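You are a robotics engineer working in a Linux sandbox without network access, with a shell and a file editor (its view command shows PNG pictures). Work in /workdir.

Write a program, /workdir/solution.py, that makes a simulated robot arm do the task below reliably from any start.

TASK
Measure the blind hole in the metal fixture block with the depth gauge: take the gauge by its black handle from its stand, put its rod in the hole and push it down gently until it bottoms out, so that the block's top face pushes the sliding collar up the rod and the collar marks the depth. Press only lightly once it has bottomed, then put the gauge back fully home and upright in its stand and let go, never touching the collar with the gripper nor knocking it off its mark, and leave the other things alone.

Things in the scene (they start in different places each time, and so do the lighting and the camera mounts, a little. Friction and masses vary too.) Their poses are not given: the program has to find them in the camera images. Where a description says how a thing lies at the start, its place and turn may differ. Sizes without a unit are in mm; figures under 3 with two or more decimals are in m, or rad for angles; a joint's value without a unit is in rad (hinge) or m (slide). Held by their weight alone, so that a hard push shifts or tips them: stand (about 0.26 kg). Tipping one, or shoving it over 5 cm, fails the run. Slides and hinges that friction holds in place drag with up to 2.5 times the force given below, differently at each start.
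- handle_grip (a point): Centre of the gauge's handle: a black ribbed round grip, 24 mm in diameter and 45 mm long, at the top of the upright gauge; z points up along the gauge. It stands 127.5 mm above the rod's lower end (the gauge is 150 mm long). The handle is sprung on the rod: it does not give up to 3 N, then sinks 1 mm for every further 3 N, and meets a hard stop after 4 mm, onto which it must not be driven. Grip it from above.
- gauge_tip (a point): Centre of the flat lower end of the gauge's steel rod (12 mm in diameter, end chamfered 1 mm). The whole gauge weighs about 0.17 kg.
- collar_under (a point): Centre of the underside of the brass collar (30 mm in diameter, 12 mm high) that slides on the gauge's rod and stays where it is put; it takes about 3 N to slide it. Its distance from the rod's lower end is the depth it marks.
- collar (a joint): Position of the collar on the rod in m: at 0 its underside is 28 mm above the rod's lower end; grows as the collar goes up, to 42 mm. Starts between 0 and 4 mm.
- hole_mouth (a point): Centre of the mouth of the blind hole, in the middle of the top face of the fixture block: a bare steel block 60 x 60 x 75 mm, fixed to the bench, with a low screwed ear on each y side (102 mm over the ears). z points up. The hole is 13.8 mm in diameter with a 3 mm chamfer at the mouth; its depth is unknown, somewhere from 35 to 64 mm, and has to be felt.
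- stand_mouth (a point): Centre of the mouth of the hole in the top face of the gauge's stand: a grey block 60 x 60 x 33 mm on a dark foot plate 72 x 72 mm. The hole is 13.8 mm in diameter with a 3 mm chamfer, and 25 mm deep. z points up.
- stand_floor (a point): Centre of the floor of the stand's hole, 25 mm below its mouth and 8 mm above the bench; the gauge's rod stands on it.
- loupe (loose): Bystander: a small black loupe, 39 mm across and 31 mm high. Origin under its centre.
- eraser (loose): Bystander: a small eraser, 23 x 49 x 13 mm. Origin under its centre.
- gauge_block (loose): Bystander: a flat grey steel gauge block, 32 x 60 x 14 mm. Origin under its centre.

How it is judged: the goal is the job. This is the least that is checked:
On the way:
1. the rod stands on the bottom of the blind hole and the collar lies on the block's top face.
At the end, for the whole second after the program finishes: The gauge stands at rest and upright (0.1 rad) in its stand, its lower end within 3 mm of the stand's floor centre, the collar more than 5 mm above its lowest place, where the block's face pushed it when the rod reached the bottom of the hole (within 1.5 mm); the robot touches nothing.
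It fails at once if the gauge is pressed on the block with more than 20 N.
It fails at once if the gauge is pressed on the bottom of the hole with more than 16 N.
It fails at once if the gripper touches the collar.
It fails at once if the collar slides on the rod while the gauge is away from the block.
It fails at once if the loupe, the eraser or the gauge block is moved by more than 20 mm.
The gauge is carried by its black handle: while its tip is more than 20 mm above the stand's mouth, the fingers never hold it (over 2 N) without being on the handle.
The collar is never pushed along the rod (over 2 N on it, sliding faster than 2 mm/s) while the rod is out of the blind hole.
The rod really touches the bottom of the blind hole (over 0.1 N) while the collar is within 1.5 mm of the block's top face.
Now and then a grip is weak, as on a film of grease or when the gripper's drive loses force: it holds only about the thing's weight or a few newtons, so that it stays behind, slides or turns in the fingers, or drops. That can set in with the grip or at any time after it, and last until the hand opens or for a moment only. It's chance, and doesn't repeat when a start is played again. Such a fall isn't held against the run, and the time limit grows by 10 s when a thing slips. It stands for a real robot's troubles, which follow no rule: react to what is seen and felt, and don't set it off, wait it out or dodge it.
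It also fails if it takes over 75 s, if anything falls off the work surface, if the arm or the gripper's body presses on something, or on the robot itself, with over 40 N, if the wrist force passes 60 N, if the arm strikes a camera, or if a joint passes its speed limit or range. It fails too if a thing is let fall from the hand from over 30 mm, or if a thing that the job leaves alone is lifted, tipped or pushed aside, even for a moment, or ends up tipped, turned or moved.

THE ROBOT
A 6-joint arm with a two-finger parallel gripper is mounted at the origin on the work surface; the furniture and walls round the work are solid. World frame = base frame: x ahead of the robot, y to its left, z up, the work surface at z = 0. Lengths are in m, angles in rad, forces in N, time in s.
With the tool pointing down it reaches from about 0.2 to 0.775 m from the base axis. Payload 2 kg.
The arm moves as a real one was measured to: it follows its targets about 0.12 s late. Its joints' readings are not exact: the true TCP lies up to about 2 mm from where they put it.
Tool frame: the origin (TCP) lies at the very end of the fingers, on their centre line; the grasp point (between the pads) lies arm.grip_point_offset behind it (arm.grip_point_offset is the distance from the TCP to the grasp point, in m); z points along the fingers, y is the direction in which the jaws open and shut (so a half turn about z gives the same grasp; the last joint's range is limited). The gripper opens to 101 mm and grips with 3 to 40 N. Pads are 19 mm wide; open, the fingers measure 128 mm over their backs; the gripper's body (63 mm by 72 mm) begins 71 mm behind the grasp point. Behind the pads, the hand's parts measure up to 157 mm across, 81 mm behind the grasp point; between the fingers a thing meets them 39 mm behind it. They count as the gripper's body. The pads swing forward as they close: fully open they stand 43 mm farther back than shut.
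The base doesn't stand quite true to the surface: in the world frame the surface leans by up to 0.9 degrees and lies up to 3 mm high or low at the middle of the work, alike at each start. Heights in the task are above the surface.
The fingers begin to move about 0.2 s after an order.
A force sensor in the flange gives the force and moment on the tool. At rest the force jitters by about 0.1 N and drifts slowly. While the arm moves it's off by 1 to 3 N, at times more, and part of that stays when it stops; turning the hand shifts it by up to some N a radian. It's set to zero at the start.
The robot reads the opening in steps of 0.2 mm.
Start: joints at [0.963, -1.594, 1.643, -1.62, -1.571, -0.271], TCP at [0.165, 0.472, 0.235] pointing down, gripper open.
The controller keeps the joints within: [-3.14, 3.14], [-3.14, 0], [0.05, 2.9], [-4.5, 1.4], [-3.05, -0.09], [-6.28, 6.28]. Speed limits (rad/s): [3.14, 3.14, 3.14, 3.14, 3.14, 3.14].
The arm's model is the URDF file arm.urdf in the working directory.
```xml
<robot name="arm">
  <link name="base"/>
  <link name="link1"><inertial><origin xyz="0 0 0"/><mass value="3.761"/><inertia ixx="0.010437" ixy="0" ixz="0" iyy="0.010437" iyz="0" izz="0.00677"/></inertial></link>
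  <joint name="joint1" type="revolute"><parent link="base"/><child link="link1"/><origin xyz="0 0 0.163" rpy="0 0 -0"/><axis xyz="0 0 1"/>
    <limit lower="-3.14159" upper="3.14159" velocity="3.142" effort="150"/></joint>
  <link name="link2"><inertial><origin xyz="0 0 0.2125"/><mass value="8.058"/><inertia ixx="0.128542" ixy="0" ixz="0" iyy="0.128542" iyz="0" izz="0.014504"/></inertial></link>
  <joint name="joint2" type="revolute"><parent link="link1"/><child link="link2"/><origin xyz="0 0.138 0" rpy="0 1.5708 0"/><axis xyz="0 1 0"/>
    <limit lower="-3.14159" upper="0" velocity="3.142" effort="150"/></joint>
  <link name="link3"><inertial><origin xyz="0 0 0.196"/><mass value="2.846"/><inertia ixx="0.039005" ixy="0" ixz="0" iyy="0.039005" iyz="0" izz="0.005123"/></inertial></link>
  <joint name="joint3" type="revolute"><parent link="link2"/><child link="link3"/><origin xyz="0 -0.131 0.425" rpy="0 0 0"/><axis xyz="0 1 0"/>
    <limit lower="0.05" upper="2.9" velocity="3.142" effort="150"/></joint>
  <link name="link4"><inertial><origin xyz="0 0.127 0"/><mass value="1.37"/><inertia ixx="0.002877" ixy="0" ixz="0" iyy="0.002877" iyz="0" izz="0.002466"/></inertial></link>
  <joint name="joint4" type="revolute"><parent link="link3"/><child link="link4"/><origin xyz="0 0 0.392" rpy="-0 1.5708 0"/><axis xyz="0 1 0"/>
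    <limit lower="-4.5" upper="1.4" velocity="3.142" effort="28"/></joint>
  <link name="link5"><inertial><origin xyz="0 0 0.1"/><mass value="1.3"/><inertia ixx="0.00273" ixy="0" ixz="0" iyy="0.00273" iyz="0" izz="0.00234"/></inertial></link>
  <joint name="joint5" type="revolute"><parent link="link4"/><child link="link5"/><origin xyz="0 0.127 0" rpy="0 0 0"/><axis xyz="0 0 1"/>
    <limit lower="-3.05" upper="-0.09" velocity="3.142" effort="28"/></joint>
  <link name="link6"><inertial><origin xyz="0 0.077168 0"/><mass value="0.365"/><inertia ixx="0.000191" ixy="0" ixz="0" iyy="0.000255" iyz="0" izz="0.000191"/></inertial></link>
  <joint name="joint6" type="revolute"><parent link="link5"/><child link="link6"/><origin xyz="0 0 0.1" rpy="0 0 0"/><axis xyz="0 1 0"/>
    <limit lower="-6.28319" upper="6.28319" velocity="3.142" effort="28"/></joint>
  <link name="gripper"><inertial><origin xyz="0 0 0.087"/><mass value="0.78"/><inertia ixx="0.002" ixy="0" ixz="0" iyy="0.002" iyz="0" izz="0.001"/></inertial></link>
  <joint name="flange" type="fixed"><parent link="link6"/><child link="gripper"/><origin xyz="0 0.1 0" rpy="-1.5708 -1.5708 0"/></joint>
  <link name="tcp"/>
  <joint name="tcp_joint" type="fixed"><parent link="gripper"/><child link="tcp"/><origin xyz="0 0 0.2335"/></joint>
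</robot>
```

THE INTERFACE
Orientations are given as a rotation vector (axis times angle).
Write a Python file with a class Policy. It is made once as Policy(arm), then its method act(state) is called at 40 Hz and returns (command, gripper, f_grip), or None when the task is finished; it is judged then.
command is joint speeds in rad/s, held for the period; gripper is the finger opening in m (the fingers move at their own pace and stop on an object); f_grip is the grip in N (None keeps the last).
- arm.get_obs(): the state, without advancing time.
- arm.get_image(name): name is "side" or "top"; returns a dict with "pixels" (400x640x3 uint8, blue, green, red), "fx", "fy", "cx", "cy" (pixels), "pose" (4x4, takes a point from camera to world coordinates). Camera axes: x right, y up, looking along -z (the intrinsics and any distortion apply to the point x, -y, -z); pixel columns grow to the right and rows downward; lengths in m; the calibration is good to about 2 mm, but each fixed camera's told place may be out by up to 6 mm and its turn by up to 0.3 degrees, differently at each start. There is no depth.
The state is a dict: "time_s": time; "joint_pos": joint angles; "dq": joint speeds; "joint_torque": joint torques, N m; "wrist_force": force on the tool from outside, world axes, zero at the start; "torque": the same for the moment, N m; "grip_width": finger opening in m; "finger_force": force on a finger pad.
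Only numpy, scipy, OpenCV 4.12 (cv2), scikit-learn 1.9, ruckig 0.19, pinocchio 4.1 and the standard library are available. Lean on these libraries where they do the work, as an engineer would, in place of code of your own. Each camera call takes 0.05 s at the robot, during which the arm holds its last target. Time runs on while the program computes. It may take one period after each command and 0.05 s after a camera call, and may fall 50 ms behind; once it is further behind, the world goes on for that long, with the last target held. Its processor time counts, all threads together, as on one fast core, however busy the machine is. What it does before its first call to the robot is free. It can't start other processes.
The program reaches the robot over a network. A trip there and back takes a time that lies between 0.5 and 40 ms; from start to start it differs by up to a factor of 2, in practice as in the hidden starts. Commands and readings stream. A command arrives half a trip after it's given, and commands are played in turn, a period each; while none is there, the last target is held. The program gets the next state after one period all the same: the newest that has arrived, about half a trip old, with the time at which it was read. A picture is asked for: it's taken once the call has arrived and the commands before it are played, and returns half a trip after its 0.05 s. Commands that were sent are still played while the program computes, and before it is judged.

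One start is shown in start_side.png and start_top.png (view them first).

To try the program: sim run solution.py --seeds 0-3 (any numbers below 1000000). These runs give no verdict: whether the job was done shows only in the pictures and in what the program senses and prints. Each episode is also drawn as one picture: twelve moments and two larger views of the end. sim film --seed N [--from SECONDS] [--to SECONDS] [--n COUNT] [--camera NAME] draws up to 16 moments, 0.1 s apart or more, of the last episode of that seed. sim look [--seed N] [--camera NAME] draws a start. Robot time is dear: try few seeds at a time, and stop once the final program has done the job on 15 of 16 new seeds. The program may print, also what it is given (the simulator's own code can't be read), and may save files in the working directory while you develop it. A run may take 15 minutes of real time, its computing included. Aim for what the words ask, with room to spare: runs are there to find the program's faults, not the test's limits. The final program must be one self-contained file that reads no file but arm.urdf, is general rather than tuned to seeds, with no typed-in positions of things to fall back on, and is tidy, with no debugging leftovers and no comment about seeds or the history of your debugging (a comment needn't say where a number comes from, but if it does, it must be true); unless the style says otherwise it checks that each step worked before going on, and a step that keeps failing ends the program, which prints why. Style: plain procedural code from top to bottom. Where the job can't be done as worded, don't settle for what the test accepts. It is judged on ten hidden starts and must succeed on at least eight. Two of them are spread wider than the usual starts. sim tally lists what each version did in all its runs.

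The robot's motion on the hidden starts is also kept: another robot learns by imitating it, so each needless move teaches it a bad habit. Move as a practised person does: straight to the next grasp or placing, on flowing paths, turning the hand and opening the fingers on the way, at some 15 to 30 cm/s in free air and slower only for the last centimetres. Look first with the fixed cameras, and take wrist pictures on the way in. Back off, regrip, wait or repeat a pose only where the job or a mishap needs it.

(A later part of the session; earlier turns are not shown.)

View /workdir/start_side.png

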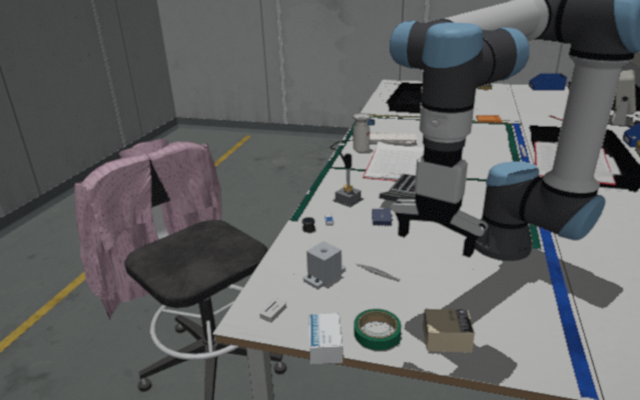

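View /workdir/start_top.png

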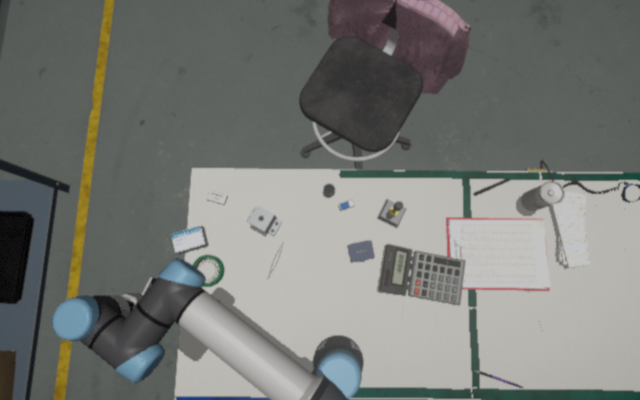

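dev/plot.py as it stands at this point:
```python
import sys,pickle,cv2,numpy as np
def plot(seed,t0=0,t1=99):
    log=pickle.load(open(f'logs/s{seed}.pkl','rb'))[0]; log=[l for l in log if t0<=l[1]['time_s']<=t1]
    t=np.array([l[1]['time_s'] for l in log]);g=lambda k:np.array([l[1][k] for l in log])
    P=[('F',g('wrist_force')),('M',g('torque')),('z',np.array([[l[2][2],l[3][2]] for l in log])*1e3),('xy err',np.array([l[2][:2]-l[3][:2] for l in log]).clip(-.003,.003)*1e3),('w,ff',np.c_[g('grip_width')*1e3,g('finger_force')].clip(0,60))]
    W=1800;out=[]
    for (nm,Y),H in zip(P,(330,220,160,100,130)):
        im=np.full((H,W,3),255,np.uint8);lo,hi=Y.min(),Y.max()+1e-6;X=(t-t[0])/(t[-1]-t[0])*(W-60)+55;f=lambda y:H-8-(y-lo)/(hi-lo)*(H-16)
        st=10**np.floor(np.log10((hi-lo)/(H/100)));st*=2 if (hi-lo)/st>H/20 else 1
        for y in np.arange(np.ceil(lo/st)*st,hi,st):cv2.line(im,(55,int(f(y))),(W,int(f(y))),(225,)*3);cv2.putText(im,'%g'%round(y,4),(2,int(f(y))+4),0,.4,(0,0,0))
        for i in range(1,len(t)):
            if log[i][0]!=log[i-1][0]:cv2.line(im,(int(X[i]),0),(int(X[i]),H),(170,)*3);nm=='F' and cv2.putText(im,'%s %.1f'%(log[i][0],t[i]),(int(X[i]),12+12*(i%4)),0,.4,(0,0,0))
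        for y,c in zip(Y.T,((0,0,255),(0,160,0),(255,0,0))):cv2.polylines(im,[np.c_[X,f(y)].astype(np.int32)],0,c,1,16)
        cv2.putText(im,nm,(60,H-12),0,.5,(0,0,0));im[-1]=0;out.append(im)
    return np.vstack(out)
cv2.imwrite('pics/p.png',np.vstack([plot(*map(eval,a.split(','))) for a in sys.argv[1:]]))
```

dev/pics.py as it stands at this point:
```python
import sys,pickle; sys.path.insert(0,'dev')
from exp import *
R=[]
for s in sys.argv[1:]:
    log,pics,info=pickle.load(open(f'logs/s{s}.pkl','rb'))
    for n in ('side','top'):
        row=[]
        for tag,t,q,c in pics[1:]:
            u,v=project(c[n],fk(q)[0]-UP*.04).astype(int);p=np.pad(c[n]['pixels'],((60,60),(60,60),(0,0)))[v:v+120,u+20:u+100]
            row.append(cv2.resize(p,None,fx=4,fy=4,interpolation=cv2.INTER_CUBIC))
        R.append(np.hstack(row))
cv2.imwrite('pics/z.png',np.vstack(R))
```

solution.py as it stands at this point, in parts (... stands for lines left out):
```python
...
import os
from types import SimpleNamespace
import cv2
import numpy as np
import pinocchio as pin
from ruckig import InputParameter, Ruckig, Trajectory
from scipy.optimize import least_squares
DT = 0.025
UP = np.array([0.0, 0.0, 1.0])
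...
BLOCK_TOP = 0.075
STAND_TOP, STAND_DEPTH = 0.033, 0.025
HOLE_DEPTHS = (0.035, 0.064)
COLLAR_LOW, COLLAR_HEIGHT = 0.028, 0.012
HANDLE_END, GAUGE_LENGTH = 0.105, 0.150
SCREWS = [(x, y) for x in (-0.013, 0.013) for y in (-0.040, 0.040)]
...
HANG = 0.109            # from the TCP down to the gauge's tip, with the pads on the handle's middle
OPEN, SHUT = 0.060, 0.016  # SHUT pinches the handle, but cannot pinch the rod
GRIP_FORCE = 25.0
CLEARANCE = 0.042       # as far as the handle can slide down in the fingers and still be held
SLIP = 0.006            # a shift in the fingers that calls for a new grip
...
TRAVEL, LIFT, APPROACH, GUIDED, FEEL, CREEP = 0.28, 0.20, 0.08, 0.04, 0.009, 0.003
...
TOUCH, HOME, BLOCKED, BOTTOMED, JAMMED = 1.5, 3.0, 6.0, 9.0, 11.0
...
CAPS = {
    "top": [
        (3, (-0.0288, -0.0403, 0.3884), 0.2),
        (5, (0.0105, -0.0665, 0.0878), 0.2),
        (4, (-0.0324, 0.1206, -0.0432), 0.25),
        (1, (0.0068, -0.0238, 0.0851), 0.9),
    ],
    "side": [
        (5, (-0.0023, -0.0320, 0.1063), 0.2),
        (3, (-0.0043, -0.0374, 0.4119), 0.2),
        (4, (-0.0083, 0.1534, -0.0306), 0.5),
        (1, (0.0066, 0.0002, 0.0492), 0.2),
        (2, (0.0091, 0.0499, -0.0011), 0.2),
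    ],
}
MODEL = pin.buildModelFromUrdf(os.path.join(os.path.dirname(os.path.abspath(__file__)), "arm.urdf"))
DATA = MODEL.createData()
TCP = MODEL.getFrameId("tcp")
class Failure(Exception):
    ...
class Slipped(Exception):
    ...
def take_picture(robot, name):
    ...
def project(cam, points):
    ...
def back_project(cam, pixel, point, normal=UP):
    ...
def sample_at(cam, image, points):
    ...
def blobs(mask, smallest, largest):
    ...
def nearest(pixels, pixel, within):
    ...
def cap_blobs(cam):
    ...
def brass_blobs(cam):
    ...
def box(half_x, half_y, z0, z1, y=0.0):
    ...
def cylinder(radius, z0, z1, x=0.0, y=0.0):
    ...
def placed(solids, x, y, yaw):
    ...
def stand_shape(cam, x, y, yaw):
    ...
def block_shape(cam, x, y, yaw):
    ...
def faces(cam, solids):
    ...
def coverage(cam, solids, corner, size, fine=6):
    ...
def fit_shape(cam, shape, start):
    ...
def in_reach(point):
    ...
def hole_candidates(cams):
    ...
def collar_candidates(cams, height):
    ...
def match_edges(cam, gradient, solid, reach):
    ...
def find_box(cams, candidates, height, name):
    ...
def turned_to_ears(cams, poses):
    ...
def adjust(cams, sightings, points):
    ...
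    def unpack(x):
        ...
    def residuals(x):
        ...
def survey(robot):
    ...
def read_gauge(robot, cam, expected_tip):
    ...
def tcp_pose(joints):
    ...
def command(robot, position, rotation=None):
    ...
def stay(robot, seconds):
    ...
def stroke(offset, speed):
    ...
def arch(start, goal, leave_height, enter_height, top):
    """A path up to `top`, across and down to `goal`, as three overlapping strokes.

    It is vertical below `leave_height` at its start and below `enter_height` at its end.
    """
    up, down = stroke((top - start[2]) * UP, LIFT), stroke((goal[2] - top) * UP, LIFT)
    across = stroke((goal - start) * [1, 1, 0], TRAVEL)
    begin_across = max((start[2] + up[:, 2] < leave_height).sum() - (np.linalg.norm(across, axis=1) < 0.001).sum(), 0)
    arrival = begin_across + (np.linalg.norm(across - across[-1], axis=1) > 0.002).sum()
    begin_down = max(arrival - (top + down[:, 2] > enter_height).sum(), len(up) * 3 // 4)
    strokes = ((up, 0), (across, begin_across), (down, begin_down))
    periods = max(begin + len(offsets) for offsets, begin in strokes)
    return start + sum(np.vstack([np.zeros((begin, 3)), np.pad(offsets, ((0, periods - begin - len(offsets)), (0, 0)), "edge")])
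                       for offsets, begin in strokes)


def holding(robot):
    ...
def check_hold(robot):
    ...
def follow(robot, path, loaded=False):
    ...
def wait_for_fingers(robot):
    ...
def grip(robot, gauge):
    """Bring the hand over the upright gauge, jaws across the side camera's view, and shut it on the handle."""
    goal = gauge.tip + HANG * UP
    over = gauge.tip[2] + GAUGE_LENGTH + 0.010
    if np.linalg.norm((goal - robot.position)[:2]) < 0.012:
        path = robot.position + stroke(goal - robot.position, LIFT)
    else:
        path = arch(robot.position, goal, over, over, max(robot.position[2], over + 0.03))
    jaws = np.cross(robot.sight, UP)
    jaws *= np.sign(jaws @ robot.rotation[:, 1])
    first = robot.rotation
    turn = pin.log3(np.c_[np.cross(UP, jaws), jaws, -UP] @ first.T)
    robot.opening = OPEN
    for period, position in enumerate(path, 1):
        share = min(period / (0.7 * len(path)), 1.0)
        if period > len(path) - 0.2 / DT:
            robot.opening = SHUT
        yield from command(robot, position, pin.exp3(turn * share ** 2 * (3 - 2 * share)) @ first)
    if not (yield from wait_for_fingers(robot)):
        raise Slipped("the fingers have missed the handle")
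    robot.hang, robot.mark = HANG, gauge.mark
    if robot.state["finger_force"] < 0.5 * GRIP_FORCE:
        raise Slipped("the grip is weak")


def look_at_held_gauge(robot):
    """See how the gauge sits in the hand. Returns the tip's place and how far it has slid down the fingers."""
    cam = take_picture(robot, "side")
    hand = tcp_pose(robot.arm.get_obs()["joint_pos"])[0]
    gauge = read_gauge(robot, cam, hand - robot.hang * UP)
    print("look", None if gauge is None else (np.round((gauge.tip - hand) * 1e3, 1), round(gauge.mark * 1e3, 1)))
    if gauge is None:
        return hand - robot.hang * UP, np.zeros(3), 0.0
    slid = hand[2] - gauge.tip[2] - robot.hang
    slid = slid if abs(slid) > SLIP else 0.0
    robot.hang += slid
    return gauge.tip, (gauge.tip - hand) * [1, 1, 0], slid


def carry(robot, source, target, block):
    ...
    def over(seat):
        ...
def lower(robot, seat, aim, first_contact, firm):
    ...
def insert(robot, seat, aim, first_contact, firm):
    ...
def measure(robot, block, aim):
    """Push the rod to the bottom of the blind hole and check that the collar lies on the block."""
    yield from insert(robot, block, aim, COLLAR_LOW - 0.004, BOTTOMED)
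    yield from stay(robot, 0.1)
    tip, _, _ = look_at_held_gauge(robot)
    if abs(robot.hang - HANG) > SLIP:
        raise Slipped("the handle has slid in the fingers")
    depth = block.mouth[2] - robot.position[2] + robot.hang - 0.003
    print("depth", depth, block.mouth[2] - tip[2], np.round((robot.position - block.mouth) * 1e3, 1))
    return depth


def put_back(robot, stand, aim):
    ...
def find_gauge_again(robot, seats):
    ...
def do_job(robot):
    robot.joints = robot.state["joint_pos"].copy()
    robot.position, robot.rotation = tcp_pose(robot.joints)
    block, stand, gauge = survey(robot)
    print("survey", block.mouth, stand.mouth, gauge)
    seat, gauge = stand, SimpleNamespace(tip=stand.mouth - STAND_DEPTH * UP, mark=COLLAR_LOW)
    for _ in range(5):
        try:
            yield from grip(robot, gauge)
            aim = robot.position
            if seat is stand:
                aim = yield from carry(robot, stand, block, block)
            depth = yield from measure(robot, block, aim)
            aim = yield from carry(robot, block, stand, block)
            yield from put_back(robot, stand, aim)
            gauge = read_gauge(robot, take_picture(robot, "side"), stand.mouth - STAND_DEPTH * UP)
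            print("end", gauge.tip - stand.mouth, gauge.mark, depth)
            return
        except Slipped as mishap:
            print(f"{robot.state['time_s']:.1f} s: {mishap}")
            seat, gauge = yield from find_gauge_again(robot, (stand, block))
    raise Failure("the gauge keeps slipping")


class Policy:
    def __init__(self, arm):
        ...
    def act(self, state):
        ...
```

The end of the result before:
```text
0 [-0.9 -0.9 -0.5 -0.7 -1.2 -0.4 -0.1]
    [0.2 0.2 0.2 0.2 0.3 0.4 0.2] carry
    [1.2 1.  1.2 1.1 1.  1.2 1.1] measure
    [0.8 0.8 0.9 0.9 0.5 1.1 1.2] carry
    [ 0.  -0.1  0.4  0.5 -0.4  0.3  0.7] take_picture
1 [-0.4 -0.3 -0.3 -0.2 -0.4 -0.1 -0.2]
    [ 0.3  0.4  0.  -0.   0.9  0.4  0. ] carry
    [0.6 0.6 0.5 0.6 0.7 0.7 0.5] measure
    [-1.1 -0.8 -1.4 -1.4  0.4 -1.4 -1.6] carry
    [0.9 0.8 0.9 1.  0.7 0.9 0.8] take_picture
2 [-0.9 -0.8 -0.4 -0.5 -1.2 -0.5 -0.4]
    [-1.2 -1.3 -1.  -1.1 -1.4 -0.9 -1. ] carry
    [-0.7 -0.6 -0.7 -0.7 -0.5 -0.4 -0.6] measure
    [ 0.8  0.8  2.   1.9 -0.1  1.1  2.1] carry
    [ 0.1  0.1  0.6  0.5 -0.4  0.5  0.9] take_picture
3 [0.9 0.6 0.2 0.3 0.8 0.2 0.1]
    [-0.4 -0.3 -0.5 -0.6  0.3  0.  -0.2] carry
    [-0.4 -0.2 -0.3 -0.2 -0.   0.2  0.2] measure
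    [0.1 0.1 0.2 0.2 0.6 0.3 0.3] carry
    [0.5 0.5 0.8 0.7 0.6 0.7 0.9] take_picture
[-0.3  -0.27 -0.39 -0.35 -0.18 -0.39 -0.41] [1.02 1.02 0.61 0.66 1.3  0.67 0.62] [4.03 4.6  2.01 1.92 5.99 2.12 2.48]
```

```bash
cd /workdir; python - <<'E'
s=open('solution.py').read()
s=s.replace('''    return gauge.tip, (gauge.tip - hand) * [1, 1, 0], slid''','''    offset = (gauge.tip - hand) * [1, 1, 0]
    return gauge.tip, offset * (np.linalg.norm(offset) > 0.0025), slid''')
s=s.replace('''    up, down = stroke((top - start[2]) * UP, LIFT), stroke((goal[2] - top) * UP, LIFT)
    across = stroke((goal - start) * [1, 1, 0], TRAVEL)''','''    up, down = stroke(max(top - start[2], 0.0) * UP, LIFT), stroke((goal[2] - top) * UP, LIFT)
    across = stroke(goal - start - up[-1] - down[-1], TRAVEL)''')
s=s.replace("max(robot.position[2], over + 0.03))","over + 0.03)")
s=s.replace('''print("look", None if gauge is None else (np.round((gauge.tip - hand) * 1e3, 1), round(gauge.mark * 1e3, 1)))''','''print("look", None if gauge is None else np.r_[gauge.tip - hand, gauge.mark] * 1e3)''')
s=s.replace('''print("survey", block.mouth, stand.mouth, gauge)''','''print("survey", block.mouth * 1e3, stand.mouth * 1e3, (gauge.tip - stand.mouth) * 1e3)''')
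s=s.replace('''print("depth", depth, block.mouth[2] - tip[2], np.round((robot.position - block.mouth) * 1e3, 1))''','''print("depth", np.array([depth, block.mouth[2] - tip[2]]) * 1e3, (robot.position - block.mouth) * 1e3)''')
s=s.replace('''print("end", gauge.tip - stand.mouth, gauge.mark, depth)''','''print("end", np.r_[gauge.tip - stand.mouth, gauge.mark - depth] * 1e3)''')
open('solution.py','w').write(s)
E
sed -i 's/^class Arm:/np.set_printoptions(precision=1,suppress=True)\nclass Arm:/' dev/wrap.py
cat > dev/run.sh <<'E'
cd /workdir; sim run $1 --seeds $2 > logs/last.txt 2>&1; grep -v -e KEY -e drawn -e printed: logs/last.txt | sed 's/peaks.*: {/{/; s/  */ /g' | tr '\n' '|' | sed 's/seed /\nseed /g'; echo
awk '/^seed/{s=$2; sub(":","",s)} /KEY/{printf "mv logs/k%s.pkl logs/s%d.pkl\n",$2,s}' logs/last.txt | sh
E
cat > dev/stat.py <<'E'
import sys,pickle,numpy as np
for s in sys.argv[1:]:
    log=pickle.load(open(f'logs/s{s}.pkl','rb'))[0]
    tag=np.array([l[0] for l in log]);F=np.array([l[1]['wrist_force'][2] for l in log]);ff=np.array([l[1]['finger_force'] for l in log]);z=np.array([l[3][2] for l in log])
    o=[]
    for t in ('measur/insert','put_ba/insert'):
        i=np.nonzero(tag==t)[0]
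        if len(i)<60: continue
        f=F-np.median(F[i[20:45]]);d=(z[i[0]]-z[i])*1e3-42
        o.append('%s mouth %.1f plateau %.1f peak %.1f'%(t[:6],f[i][(d>-4)&(d<12)].max(initial=0),np.median(f[i][(d>33)]) if (d>33).any() else 0,f[i[-1]-3:i[-1]+25].max()))
    h=np.array([t.startswith(('carry','measur','put_ba/insert')) for t in tag])
    print(s,' | '.join(o),'| ff min %.1f'%ff[h].min(initial=99))
E
sh dev/run.sh dev/wrap.py 100-115; python dev/stat.py $(seq 100 115)
```

```text

seed 100: ran (21.77 s, 0.29 s of it while the program computed)| {'wrist_N': 9.13, 'joint_speed': 0.37}| survey [ 442.9 -151.3 72.4] [433.1 248.8 30.8] [ 1. 0.2 -24.5]| look [ 2.3 0.6 -109.9 31.5]| look [ -0.5 -0.1 -109.5 56.3]| depth [56.2 59. ] [-0.2 0.4 49.8]| look [ 0.2 0. -108.9 55.2]| home [ -0. 0. -25.8]| end [ -0.2 -0. -25.2 -2.3]|
seed 101: ran (20.94 s, 0.28 s of it while the program computed)| {'wrist_N': 7.92, 'joint_speed': 0.38}| survey [488.6 187.3 73.4] [ 443.1 -144.8 29.6] [ 0.9 0.2 -24.5]| look [ -0.2 -0.1 -108.5 28.5]| look [ 0. 0. -108.9 45.7]| depth [43.8 46. ] [-0.4 0.1 62.2]| look [ 0.4 0.1 -109.3 44.9]| home [ 0. -0. -25.8]| end [ -0.8 -0.2 -25.1 -0.1]|
seed 102: ran (15.8 s, 0.28 s of it while the program computed)| {'wrist_N': 5.69, 'joint_speed': 0.37}| survey [ 426.8 -127.8 74.5] [389.3 286.1 31.6] [ 1.9 0.4 -25.1]| look [ 1.3 0.3 -109.4 30.4]| blocked block [-0. -0. -3.1]| look [ 0.5 0.1 -109.5 30.8]| blocked block [ 0.8 -3.9 -2.9]| look [ 0.7 0.1 -109.3 31.1]| blocked block [-0.9 3.9 -3. ]| look [ 0.5 0.1 -109.2 31.2]| blocked block [ 1.7 -7.8 -2.9]| look [ 0.4 0.1 -109.3 31.3]| blocked block [-1.7 7.8 -2.9]| Stopped: the rod does not go into the block's hole.|
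seed 103: ran (25.67 s, 0.31 s of it while the program computed)| {'wrist_N': 10.53, 'joint_speed': 0.38}| survey [398.6 252. 74.2] [ 436.8 -161.4 29.1] [ -0.6 -0.1 -23.4]| look [ -0.6 -0.1 -106.4 27. ]| blocked block [-0.1 0. -3.9]| look [ -0.7 -0.2 -107.2 28.4]| blocked block [ 0.8 -3.9 -3.6]| look [ -0.7 -0.1 -107.4 28.7]| look [ -0.2 -0. -107.1 44.2]| depth [45.2 45.5] [-1.4 3.1 60.8]| look [ 0. 0. -108.1 41.8]| home [ 0. -0. -25.8]| end [ -0.4 -0.1 -23.6 -3.7]|
seed 104: ran (23.42 s, 0.47 s of it while the program computed)| {'wrist_N': 8.42, 'joint_speed': 0.35}| survey [ 425.9 -214.2 75. ] [458.1 176.7 30.8] [ 1.1 0.2 -23. ]| look [ 0.1 0. -108.7 29.8]| blocked block [-0. -0. -5.1]| look [ 0.4 0.1 -108.1 29.8]| look [ 0.5 0.1 -107.5 48.8]| depth [51.5 52.4] [ 0.5 -3.3 54.5]| look [ -1.8 -0.4 -107.5 47.1]| home [ 0. 0. -25.8]| end [ -1.1 -0.3 -23.9 -3.5]|
seed 105: ran (16.84 s, 0.26 s of it while the program computed)| {'wrist_N': 5.38, 'joint_speed': 0.35}| survey [ 483.2 -233.2 74.4] [501.2 260.7 31.9] [ 0.7 0.2 -24.9]| look [ 0.9 0.2 -108.9 29.2]| blocked block [-0. -0. -3.7]| look [ -0.7 -0.2 -109.4 30.3]| blocked block [ 1.1 -3.8 -3.6]| look [ -0.9 -0.3 -108.9 29.6]| blocked block [-1.1 3.8 -3.3]| look [ -0.8 -0.2 -108.8 29.2]| blocked block [ 2.2 -7.7 -3.4]| look [ -0.5 -0.2 -109.2 30.2]| blocked block [-2.3 7.7 -3.5]| Stopped: the rod does not go into the block's hole.|
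seed 106: ran (27.47 s, 0.26 s of it while the program computed)| {'wrist_N': 10.56, 'joint_speed': 0.39}| survey [425.3 105.6 75.6] [ 423. -280.2 30.9] [ 0.6 0.1 -24.2]| look [ -1.2 -0.2 -107.8 30.2]| blocked block [-0.1 0. -3. ]| look [ -1.3 -0.3 -107.2 30.9]| blocked block [ 0.8 -3.9 -2.7]| look [ -0.9 -0.2 -107.8 30.8]| look [ -0.5 -0.1 -107.5 64.8]| depth [63.9 64.7] [-1.4 3.8 42.1]| look [ -0.2 -0. -109. 61.9]| home [ 0. -0. -26.]| end [ -1. -0.2 -24.8 -2. ]|
seed 107: ran (22.7 s, 0.3 s of it while the program computed)| {'wrist_N': 9.88, 'joint_speed': 0.35}| survey [ 465. -311.2 72.6] [475.8 136.6 31.4] [ 0.9 0.2 -25.1]| look [ 1.5 0.4 -109.7 29.5]| look [ 0.6 0.2 -109. 59.6]| depth [58.5 60.6] [-0.3 0.3 47.5]| look [ 0.6 0.1 -109. 56.5]| home [ 0. 0. -26.]| end [ 1.2 0.3 -25.6 -0.1]|
seed 108: ran (21.51 s, 0.32 s of it while the program computed)| {'wrist_N': 8.46, 'joint_speed': 0.35}| survey [ 431.8 -228.7 73.1] [474.8 238.2 31.6] [ 0.4 0.1 -24.1]| look [ -0.4 -0.1 -109.7 28.4]| look [ -1.4 -0.4 -109.2 49.1]| depth [48.9 51.4] [-0.1 0.5 57.1]| look [ -0.4 -0.1 -108.8 47. ]| home [ 0. 0. -25.8]| end [ -1.6 -0.4 -24.3 -3.7]|
seed 109: ran (26.52 s, 0.31 s of it while the program computed)| {'wrist_N': 9.23, 'joint_speed': 0.38}| survey [469.2 214.7 73.9] [ 472.5 -262.1 29.7] [ -0.4 -0.1 -23.8]| look [ -1.6 -0.4 -108.7 31.2]| blocked block [-0. 0. -2.2]| look [ -0.6 -0.1 -108.5 31.6]| blocked block [ 0.9 -3.9 -2. ]| look [ -0.4 -0.1 -108.7 31.5]| look [ 0.4 0.1 -108.2 50. ]| depth [49.6 51.1] [-1.4 3. 56.4]| look [ -1.2 -0.3 -109.1 49.2]| home [ 0. -0. -26.]| end [ -0.1 -0. -23.7 -1.8]|
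seed 110: ran (22.08 s, 0.29 s of it while the program computed)| {'wrist_N': 9.48, 'joint_speed': 0.38}| survey [495.6 309.7 75. ] [446.4 -46.7 32.3] [ 1.6 0.5 -27.8]| look [ 0.1 0. -110.7 29.3]| look [ 0. 0. -110. 56.8]| depth [55.2 58.3] [-0.2 -0.1 50.8]| look [ 0.5 0.2 -112.2 55.7]| home [ 0. -0. -25.8]| end [ 0.3 0.1 -28.2 0.9]|
seed 111: ran (20.52 s, 0.27 s of it while the program computed)| {'wrist_N': 8.97, 'joint_speed': 0.37}| survey [ 478.7 -176. 74.9] [435.8 230.6 31.7] [ -0.3 -0.1 -25.2]| look [ -0.7 -0.2 -110.6 29.1]| look [ -0.6 -0.2 -109.6 45.9]| depth [44.9 47.7] [-0.5 -0.1 61.1]| look [ -0.9 -0.2 -109.6 43.4]| home [ 0. 0. -25.8]| end [ -0.7 -0.2 -25.1 -2.2]|
seed 112: ran (20.62 s, 0.32 s of it while the program computed)| {'wrist_N': 8.59, 'joint_speed': 0.35}| survey [ 525.7 -232.8 74. ] [528.1 209.1 31.8] [ 0.2 0.1 -25.4]| look [ -0. -0. -110. 29.7]| look [ 0.5 0.2 -109.1 43. ]| depth [41.4 43.7] [-0.5 0.3 64.6]| look [ -0.4 -0.1 -108.8 39.8]| home [ -0. 0. -25.8]| end [ 0.2 0. -25.4 -1.7]|
seed 113: ran (20.3 s, 0.46 s of it while the program computed)| {'wrist_N': 8.33, 'joint_speed': 0.36}| survey [ 493.4 -171.7 73.9] [465.7 126.9 31.9] [ 0.1 0. -25.4]| look [ -0.2 -0.1 -110.9 31.4]| look [ -0.2 -0.1 -109.8 47.1]| depth [46.2 49.3] [-0.4 0.3 59.8]| look [ -0.6 -0.2 -109.8 45.2]| home [ -0. 0. -25.8]| end [ -1. -0.3 -25.4 -2.1]|
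seed 114: ran (23.63 s, 0.33 s of it while the program computed)| {'wrist_N': 8.56, 'joint_speed': 0.36}| survey [533.5 120.5 74.3] [ 525.5 -219.2 30.7] [ 0.1 0. -25.3]| look [ -0.2 -0.1 -109.2 29.9]| look [ -0.2 -0.1 -109.6 65.3]| depth [63.9 66.7] [-0.4 -0.1 42.1]| look [ 0.2 0.1 -109.7 62.6]| home [ 0. -0. -25.8]| end [ 1.4 0.4 -25.3 -0.4]|
seed 115: ran (24.16 s, 0.28 s of it while the program computed)| {'wrist_N': 10.34, 'joint_speed': 0.38}| survey [526.6 187.9 74.7] [ 478.3 -270.6 30.1] [ -0.9 -0.3 -25.4]| look [ -0.9 -0.3 -109.1 29.3]| look [ -1.3 -0.4 -109.4 61.9]| depth [59.9 62.4] [-0.5 0.1 46.1]| look [ 0.2 0.1 -109.8 58.7]| home [ 0. -0. -25.8]| end [ -0.8 -0.2 -25.2 -1.7]|16 run|
100 measur mouth 0.5 plateau 3.5 peak 10.7 | put_ba mouth 0.9 plateau 0.0 peak 6.1 | ff min 23.1
101 measur mouth 0.7 plateau 4.2 peak 10.1 | put_ba mouth 0.9 plateau 0.0 peak 6.7 | ff min 23.1
102 measur mouth 7.4 plateau 0.0 peak 6.3 | ff min 23.0
103 measur mouth 7.2 plateau 7.2 peak 12.2 | put_ba mouth 0.5 plateau 0.0 peak 5.7 | ff min 23.3
104 measur mouth 7.1 plateau 4.8 peak 10.2 | put_ba mouth 1.0 plateau 0.0 peak 6.9 | ff min 23.1
105 measur mouth 7.0 plateau 0.0 peak 5.9 | ff min 23.4
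106 measur mouth 7.6 plateau 7.5 peak 12.3 | put_ba mouth 1.1 plateau 0.0 peak 6.7 | ff min 23.2
107 measur mouth 1.1 plateau 7.1 peak 12.0 | put_ba mouth 0.8 plateau 0.0 peak 7.1 | ff min 23.5
108 measur mouth 0.8 plateau 4.0 peak 10.2 | put_ba mouth 1.0 plateau 0.0 peak 6.0 | ff min 23.1
109 measur mouth 7.6 plateau 6.8 peak 11.7 | put_ba mouth 1.1 plateau 0.0 peak 6.8 | ff min 23.3
110 measur mouth 0.6 plateau 6.5 peak 11.8 | put_ba mouth 1.1 plateau 0.0 peak 6.5 | ff min 23.5
111 measur mouth 4.5 plateau 6.7 peak 11.2 | put_ba mouth 0.8 plateau 0.0 peak 6.4 | ff min 23.4
112 measur mouth 0.9 plateau 4.8 peak 10.2 | put_ba mouth 1.0 plateau 0.0 peak 6.0 | ff min 23.2
113 measur mouth 0.7 plateau 4.9 peak 10.5 | put_ba mouth 1.4 plateau 0.0 peak 6.9 | ff min 22.9
114 measur mouth 0.8 plateau 5.6 peak 11.0 | put_ba mouth 0.7 plateau 0.0 peak 6.2 | ff min 23.3
115 measur mouth 0.4 plateau 7.7 peak 12.5 | put_ba mouth 0.7 plateau 0.0 peak 6.4 | ff min 23.1
```

```bash
cd /workdir; cat > dev/pics.py <<'E'
import sys,pickle; sys.path.insert(0,'.')
from solution import *
R=[]
for s in sys.argv[1:]:
    log,pics,poses=pickle.load(open(f'logs/s{s}.pkl','rb'));row=[]
    for tag,t,q,n,c in pics[2:10]:
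        c=dict(c,pose=poses[n]);u,v=project(c,tcp_pose(q)[0]-UP*.07).astype(int);p=np.pad(c['pixels'],((60,60),(60,60),(0,0)))[v+10:v+110,u+36:u+84]
        p=cv2.resize(p,None,fx=5,fy=5,interpolation=cv2.INTER_CUBIC);cv2.putText(p,'%s %s %.1f'%(s,tag[:7],t),(3,15),0,.5,(0,255,255));row.append(p)
    R.append(np.hstack(row+[row[0]*0]*(8-len(row))))
cv2.imwrite('pics/z.png',np.vstack(R))
E
python dev/pics.py 102 105 106; python dev/plot.py 102,5,16 106,6,13
```

View /workdir/pics/z.png

View /workdir/pics/p.png

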